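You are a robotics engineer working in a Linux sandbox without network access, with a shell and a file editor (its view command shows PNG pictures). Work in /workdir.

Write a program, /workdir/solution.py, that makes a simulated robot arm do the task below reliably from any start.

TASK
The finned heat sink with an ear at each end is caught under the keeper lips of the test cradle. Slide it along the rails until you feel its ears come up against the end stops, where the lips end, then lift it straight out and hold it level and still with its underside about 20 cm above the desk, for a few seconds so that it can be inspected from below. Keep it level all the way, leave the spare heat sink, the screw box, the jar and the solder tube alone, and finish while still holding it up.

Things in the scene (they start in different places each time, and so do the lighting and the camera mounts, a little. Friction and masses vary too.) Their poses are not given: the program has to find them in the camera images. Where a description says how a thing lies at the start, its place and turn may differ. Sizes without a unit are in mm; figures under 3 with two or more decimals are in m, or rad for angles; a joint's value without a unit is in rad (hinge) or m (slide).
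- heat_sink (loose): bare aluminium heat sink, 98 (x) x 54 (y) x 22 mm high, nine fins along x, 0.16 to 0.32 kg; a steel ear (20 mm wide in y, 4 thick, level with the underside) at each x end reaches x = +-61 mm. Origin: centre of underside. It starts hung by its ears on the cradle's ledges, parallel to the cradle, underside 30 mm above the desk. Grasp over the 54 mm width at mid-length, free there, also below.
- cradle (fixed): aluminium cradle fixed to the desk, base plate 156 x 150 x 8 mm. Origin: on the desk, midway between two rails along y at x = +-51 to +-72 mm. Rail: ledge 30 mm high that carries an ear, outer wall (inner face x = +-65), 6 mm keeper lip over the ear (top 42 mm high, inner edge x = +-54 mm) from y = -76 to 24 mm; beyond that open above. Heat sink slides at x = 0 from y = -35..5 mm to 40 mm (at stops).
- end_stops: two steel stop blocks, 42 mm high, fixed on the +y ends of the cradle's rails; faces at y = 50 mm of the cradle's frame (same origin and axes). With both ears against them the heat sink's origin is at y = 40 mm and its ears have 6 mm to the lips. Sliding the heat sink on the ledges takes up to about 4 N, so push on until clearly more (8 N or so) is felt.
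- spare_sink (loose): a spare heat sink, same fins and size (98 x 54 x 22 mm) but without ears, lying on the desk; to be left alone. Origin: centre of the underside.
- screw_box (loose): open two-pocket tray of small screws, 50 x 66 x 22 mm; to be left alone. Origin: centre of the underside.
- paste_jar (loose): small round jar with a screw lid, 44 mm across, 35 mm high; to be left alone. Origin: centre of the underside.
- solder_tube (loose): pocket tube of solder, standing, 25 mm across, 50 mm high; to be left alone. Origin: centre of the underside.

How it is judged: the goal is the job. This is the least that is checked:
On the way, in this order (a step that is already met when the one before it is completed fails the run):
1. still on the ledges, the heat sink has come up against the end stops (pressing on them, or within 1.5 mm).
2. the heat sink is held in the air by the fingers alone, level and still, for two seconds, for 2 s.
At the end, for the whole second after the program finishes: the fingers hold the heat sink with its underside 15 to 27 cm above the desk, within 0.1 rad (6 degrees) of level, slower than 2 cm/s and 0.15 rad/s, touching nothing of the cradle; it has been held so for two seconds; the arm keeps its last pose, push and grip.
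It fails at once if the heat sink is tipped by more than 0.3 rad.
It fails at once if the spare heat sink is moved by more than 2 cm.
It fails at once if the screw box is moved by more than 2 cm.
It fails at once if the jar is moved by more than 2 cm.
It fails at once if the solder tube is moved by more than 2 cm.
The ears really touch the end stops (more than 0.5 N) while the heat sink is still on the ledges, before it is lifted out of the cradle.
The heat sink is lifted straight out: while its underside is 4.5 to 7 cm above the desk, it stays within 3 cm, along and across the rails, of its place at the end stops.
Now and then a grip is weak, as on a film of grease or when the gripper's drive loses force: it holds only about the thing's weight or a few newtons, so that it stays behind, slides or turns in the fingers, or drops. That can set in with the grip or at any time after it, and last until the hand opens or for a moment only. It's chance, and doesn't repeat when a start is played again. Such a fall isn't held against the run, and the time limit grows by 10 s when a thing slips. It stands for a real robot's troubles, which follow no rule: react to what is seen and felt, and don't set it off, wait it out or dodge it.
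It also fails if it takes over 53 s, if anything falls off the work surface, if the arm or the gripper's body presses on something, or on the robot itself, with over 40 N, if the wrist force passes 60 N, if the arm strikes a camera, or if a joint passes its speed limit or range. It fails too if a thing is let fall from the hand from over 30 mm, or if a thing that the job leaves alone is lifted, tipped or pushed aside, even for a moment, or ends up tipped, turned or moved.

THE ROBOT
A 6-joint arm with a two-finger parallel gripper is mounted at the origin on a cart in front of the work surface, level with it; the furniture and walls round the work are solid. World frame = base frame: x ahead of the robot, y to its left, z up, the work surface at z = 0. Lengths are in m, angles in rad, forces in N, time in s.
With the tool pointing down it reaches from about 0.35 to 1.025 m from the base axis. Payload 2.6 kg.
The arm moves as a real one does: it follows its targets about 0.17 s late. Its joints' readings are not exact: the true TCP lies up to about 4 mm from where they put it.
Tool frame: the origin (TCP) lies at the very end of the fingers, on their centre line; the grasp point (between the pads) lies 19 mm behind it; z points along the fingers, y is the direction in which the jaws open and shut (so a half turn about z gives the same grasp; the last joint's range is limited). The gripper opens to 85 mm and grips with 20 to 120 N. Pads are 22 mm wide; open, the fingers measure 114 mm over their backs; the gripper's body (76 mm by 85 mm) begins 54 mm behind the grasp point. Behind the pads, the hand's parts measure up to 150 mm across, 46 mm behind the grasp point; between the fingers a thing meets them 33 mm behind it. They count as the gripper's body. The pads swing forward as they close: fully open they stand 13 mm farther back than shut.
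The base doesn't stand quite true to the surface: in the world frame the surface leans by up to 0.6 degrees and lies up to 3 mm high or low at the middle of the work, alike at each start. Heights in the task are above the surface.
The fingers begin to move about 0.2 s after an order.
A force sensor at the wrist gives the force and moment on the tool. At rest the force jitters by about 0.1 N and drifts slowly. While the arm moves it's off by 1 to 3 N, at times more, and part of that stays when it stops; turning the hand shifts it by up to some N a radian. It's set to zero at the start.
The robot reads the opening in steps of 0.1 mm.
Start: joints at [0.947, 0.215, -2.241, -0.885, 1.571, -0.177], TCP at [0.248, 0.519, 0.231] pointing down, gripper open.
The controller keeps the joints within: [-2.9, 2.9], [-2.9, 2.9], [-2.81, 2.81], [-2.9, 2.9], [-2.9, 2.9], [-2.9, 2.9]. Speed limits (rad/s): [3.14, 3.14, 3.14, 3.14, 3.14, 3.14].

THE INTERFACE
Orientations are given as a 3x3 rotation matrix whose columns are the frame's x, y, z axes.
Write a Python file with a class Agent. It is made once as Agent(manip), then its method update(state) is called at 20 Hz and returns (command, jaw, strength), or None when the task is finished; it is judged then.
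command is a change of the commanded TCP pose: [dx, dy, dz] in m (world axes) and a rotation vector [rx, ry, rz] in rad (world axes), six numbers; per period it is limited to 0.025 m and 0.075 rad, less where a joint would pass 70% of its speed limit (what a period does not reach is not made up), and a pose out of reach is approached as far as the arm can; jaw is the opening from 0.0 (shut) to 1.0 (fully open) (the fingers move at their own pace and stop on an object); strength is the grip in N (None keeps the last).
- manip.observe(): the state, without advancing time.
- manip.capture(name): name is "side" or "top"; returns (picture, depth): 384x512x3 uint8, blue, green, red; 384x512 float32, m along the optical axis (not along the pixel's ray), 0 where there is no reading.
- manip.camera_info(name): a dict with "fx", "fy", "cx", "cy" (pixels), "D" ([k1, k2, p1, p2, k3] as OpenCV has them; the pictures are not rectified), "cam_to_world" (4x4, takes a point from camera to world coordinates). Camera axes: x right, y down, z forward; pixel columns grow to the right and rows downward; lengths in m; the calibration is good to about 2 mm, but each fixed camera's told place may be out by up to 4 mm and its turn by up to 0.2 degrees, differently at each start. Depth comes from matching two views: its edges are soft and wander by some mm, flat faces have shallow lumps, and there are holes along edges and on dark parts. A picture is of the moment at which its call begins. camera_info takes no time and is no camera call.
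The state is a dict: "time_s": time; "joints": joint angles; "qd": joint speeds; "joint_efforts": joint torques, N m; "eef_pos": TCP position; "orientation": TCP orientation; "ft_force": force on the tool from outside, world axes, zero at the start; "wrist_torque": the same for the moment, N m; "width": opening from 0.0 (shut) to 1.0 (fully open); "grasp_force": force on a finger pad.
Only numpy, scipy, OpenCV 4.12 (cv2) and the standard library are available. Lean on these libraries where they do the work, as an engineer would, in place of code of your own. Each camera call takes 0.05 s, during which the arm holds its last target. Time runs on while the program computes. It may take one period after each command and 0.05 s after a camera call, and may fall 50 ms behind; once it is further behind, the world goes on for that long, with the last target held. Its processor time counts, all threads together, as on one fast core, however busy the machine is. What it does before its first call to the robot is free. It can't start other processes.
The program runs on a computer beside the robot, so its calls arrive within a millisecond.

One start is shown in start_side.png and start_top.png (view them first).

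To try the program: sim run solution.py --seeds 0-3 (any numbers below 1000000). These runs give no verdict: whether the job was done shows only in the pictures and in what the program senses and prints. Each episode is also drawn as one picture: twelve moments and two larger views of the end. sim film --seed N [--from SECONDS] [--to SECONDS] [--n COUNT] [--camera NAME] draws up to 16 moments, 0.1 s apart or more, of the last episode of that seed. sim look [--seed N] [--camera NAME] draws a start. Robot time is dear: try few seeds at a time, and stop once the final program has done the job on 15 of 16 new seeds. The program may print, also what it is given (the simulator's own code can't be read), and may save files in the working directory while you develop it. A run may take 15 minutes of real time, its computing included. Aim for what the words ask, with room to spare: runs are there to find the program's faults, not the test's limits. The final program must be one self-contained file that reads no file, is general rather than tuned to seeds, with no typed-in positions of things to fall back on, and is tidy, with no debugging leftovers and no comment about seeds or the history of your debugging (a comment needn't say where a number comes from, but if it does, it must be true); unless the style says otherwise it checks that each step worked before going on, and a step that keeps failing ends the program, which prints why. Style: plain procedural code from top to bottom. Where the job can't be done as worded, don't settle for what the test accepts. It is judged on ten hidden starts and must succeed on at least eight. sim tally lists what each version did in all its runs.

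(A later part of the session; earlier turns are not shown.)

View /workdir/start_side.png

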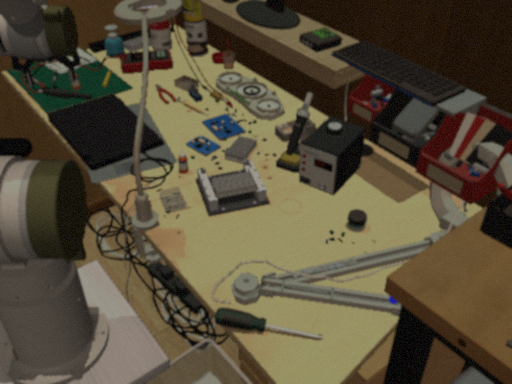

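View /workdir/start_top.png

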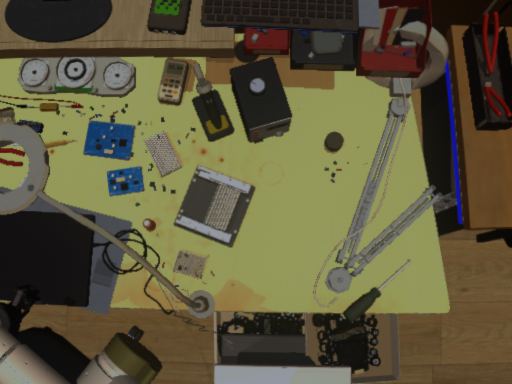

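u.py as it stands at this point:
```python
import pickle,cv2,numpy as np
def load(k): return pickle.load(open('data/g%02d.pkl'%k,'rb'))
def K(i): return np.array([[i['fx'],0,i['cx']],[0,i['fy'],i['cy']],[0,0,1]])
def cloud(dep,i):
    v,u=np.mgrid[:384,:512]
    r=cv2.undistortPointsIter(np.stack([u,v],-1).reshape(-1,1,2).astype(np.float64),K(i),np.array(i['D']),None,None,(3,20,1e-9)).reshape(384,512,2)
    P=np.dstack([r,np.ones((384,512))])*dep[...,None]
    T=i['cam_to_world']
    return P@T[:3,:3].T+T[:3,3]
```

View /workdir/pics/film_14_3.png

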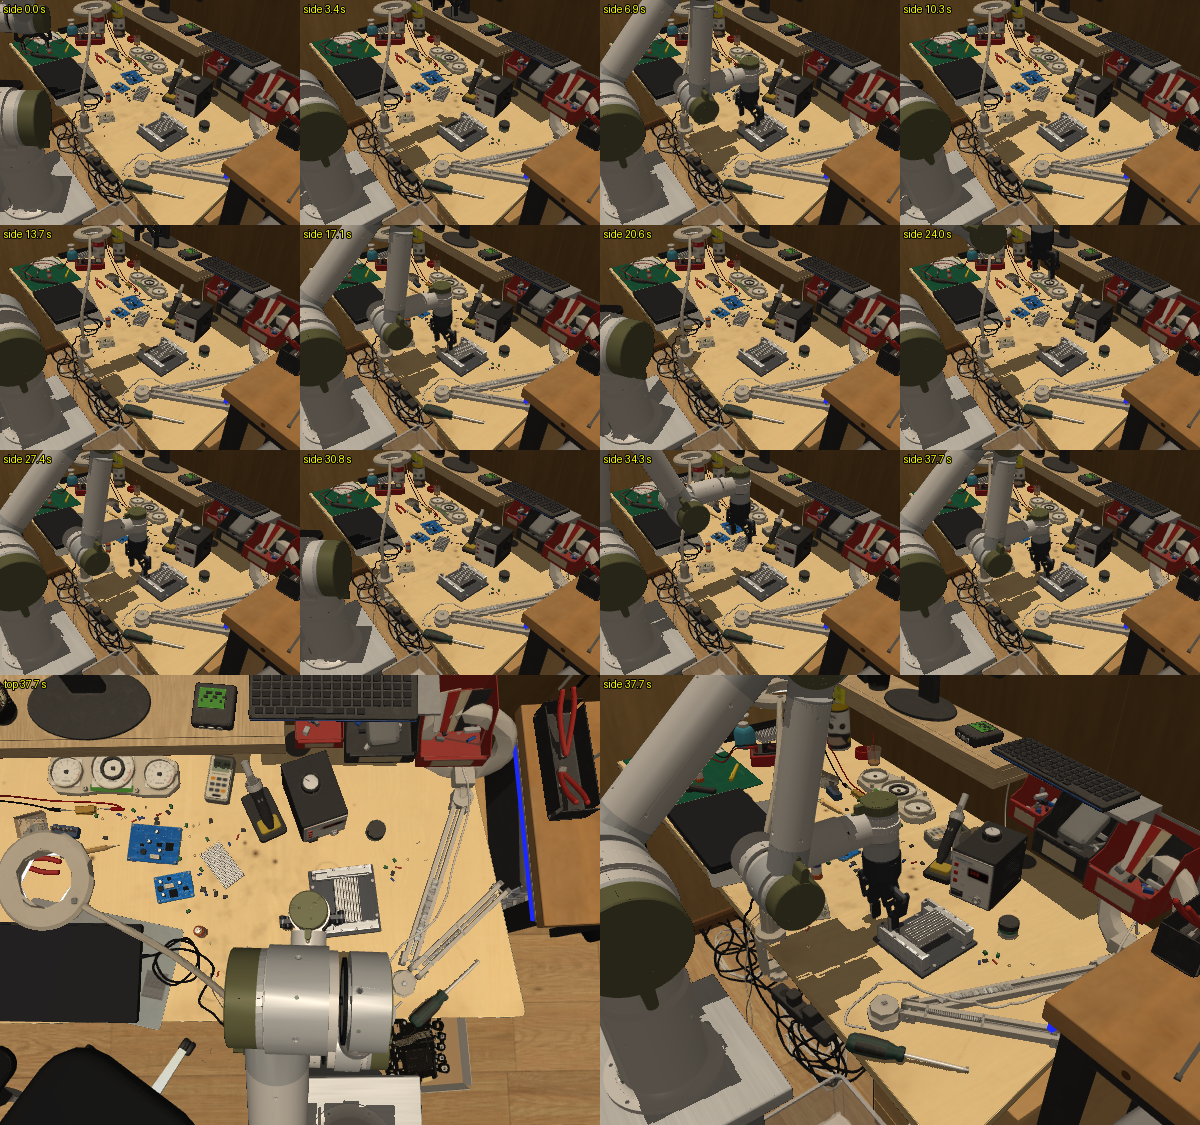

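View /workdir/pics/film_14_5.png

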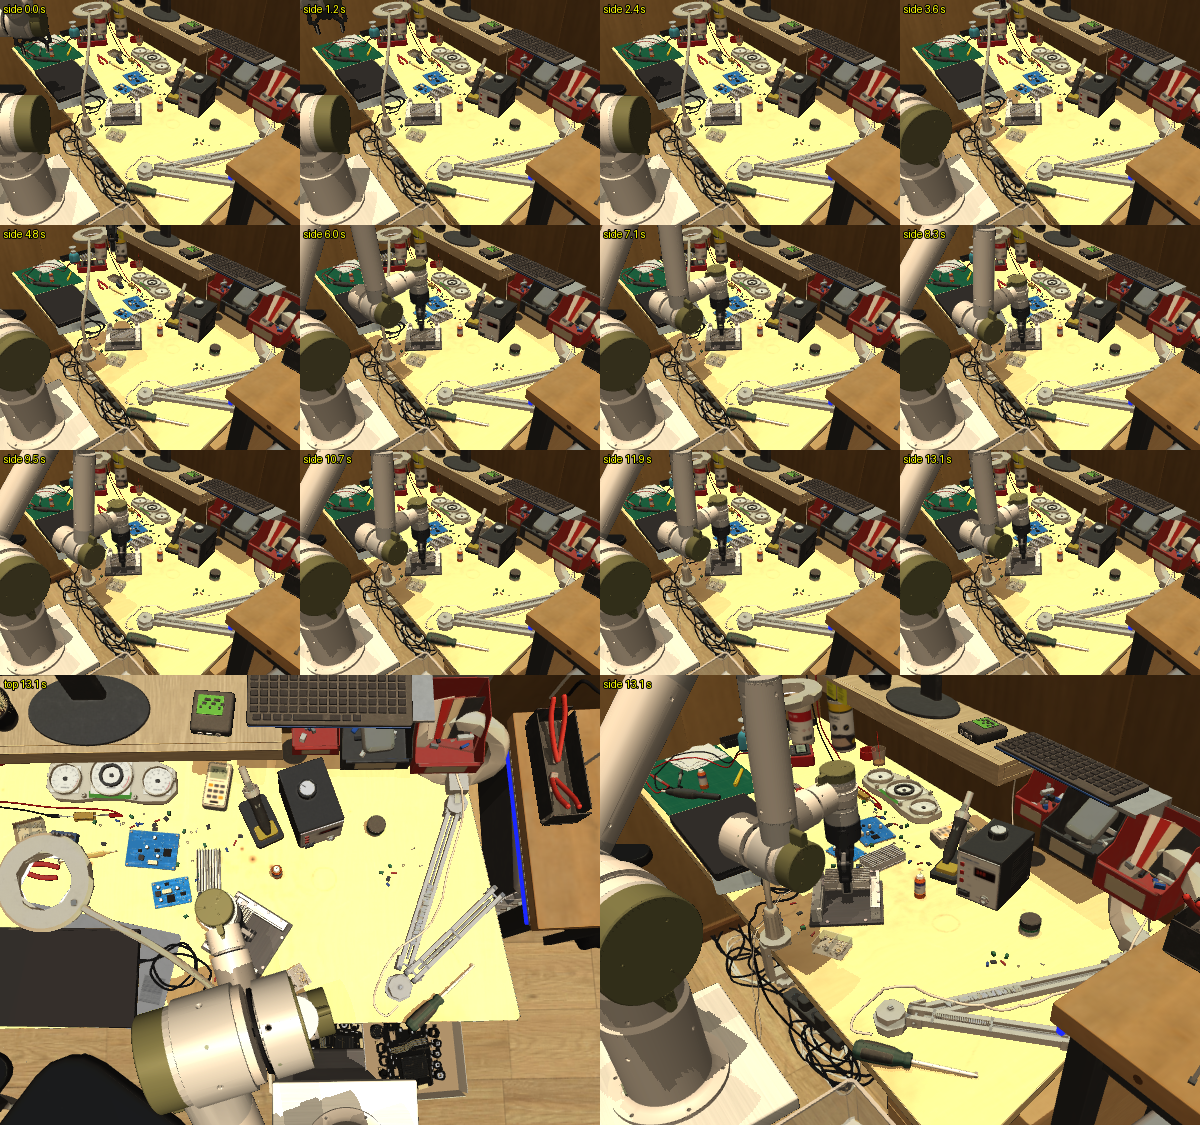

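```bash
cd /workdir; cat > kin.py <<'E'
import pickle,glob,numpy as np,cv2,solution as S
from scipy.optimize import least_squares
Q=[];P=[]
for fn in glob.glob('data/[rs]_*'):
    L=pickle.load(open(fn,'rb'))[0]
    for l in L[::3]: Q.append(l[1]['joints']);P.append(l[1]['eef_pos'])
Q=np.array(Q);P=np.array(P)
r=P[:,0]*np.cos(Q[:,0])+P[:,1]*np.sin(Q[:,0]);lat=-P[:,0]*np.sin(Q[:,0])+P[:,1]*np.cos(Q[:,0])
print('lat',lat.mean(),lat.std(), 'sum',(Q[:,1]-Q[:,2]+Q[:,3]).mean())
a=Q[:,1];b=Q[:,1]-Q[:,2]
A=np.c_[np.sin(a),np.sin(b),np.ones(len(a))];print(np.linalg.lstsq(A,r,rcond=None)[:2])
A=np.c_[np.cos(a),np.cos(b),np.ones(len(a))];print(np.linalg.lstsq(A,P[:,2],rcond=None)[:2])
exec(open('v2.py').read().split('d=load(0)')[1].split('R=[]')[0].replace('s=600','s=1200'))
pts=[]
for fn in glob.glob('data/r_*'):
    L,V=pickle.load(open(fn,'rb'))
    for n,st,v in V[2:]:
        c=S.point_cloud(v)-st['eef_pos'];q=st['joints'][0];c=c@S.frame(0,0,0,q)[:3,:3]
        c=c[(c[:,2]+st['eef_pos'][2]>.16)&(abs(c[:,1]+.03)<.2)&(c[:,0]>-.33)&(c[:,0]<.1)&(c[:,2]<.42)];pts.append(c)
c=np.vstack(pts);c=c[np.argsort(c[:,2])]
im1=plot(c[:,0],c[:,1],c[:,2],(-.35,.15),(-.25,.2),(.1,.42));c=c[np.argsort(-c[:,1])]
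im2=plot(c[:,0],c[:,2],c[:,1],(-.35,.15),(0,.45),(-.2,.1))
from u import *
pts=[]
for k in range(8):
    d=load(k)
    dep=d['top'][0][1];c=cloud(dep,d['top_info'])[dep>0];pts.append(c[(c[:,2]>.07)&(c[:,2]<.42)&(c[:,0]>.25)&(c[:,0]<.6)&(c[:,1]>.1)&(c[:,1]<.5)])
print([len(p) for p in pts]);c=np.vstack(pts);c=c[np.argsort(c[:,2])]
im3=plot(c[:,0],c[:,1],c[:,2],(.15,.65),(.1,.55),(.05,.42));im4=plot(c[:,1],c[:,2],c[:,0],(.1,.6),(0,.45),(.25,.6))
cv2.imwrite('t.png',np.vstack([np.hstack([i[:535,:595] for i in p]) for p in ((im1,im2),(im3,im4))]))
E
python3 kin.py; for s in $(seq 100 135); do sim look --seed $s --camera top; done | tail -3; sim tally
```

View /workdir/t.png

```text
lat 0.10095971984443593 0.0007312131116587612 sum 1.5666265261354873
(array([0.44398081, 0.37425525, 0.23532597]), array([0.0003004]))
(array([0.44235771, 0.37494682, 0.09014539]), array([0.00027085]))
[2401, 2126, 2041, 1909, 2302, 2076, 2076, 2338]
picture: /workdir/pics/look_34.png
picture: /workdir/pics/look_35.png
picture: /workdir/pics/look_36.png
version 1, grab.py: 8 runs, on seeds 0-7; peak wrist force 0 N, highest fall 0 mm, largest shift of a thing to be left alone 0 mm
version 2, dev.py: 2 runs, on seeds 0-1; peak wrist force 13 N, highest fall 0 mm, largest shift of a thing to be left alone 0 mm
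version 3, dev.py: 4 runs, on seeds 2-5; peak wrist force 60 N, highest fall 0 mm, largest shift of a thing to be left alone 0 mm
The program as it stands hasn't run.
```

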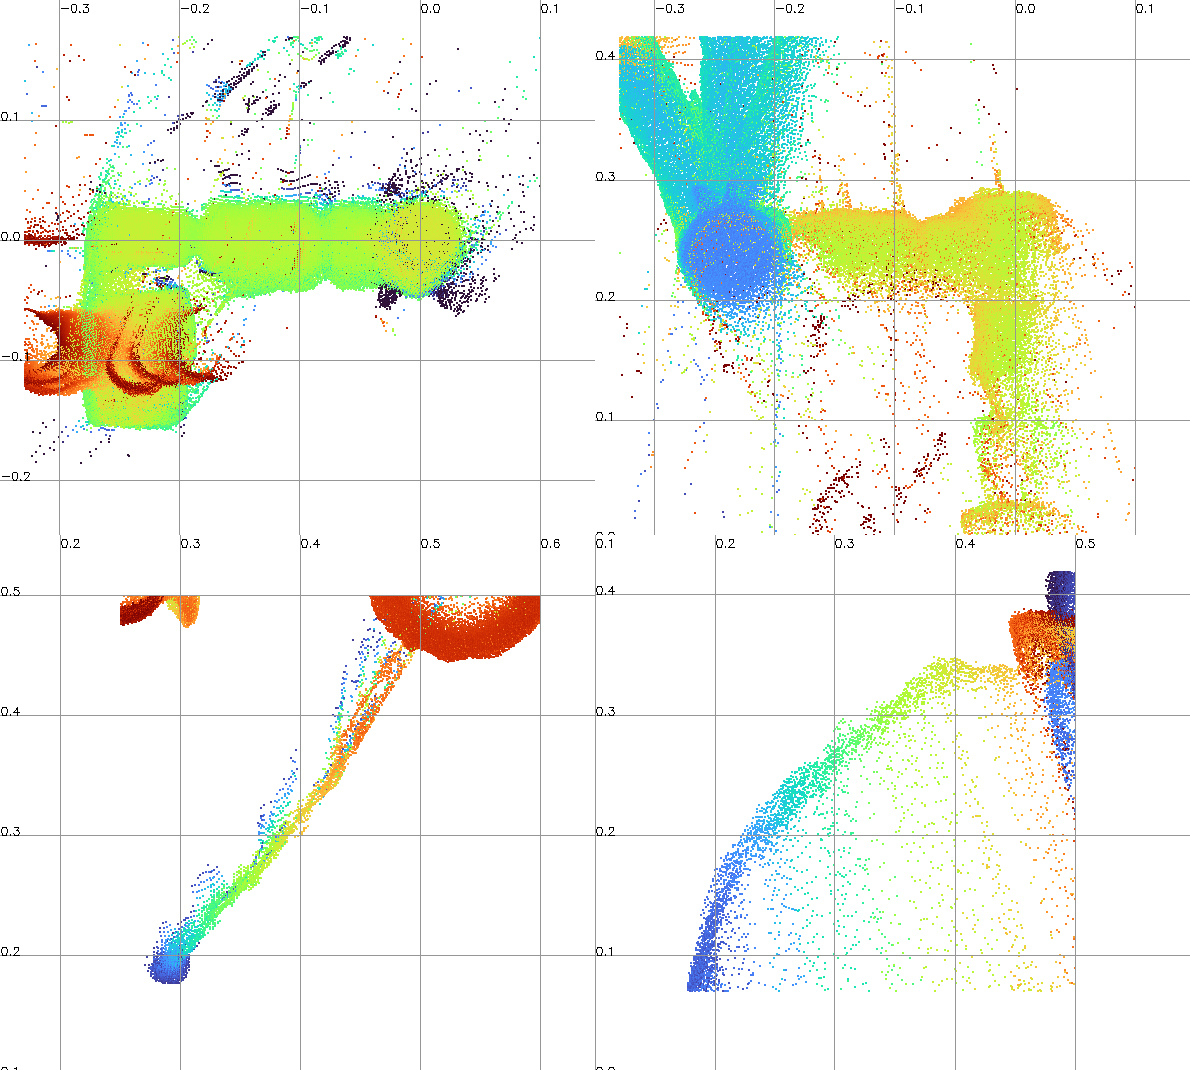

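```bash
cd /workdir; cat > m.py <<'E'
import cv2,numpy as np
I=[cv2.resize(cv2.imread('pics/look_%d.png'%i),(512,384))[90:320,100:360] for i in range(1,37)]
cv2.imwrite('t.png',np.vstack([np.hstack(I[i:i+6]) for i in range(0,36,6)]))
E
ls pics | head -50 | tr '\n' ' '; python3 m.py
```

View /workdir/t.png

```text
film_10_0.png film_10_1.png film_14_2.png film_14_3.png film_14_4.png film_14_5.png look_1.png look_10.png look_11.png look_12.png look_13.png look_14.png look_15.png look_16.png look_17.png look_18.png look_19.png look_2.png look_20.png look_21.png look_22.png look_23.png look_24.png look_25.png look_26.png look_27.png look_28.png look_29.png look_3.png look_30.png look_31.png look_32.png look_33.png look_34.png look_35.png look_36.png look_4.png look_5.png look_6.png look_7.png look_8.png look_9.png part_0_3.png
```

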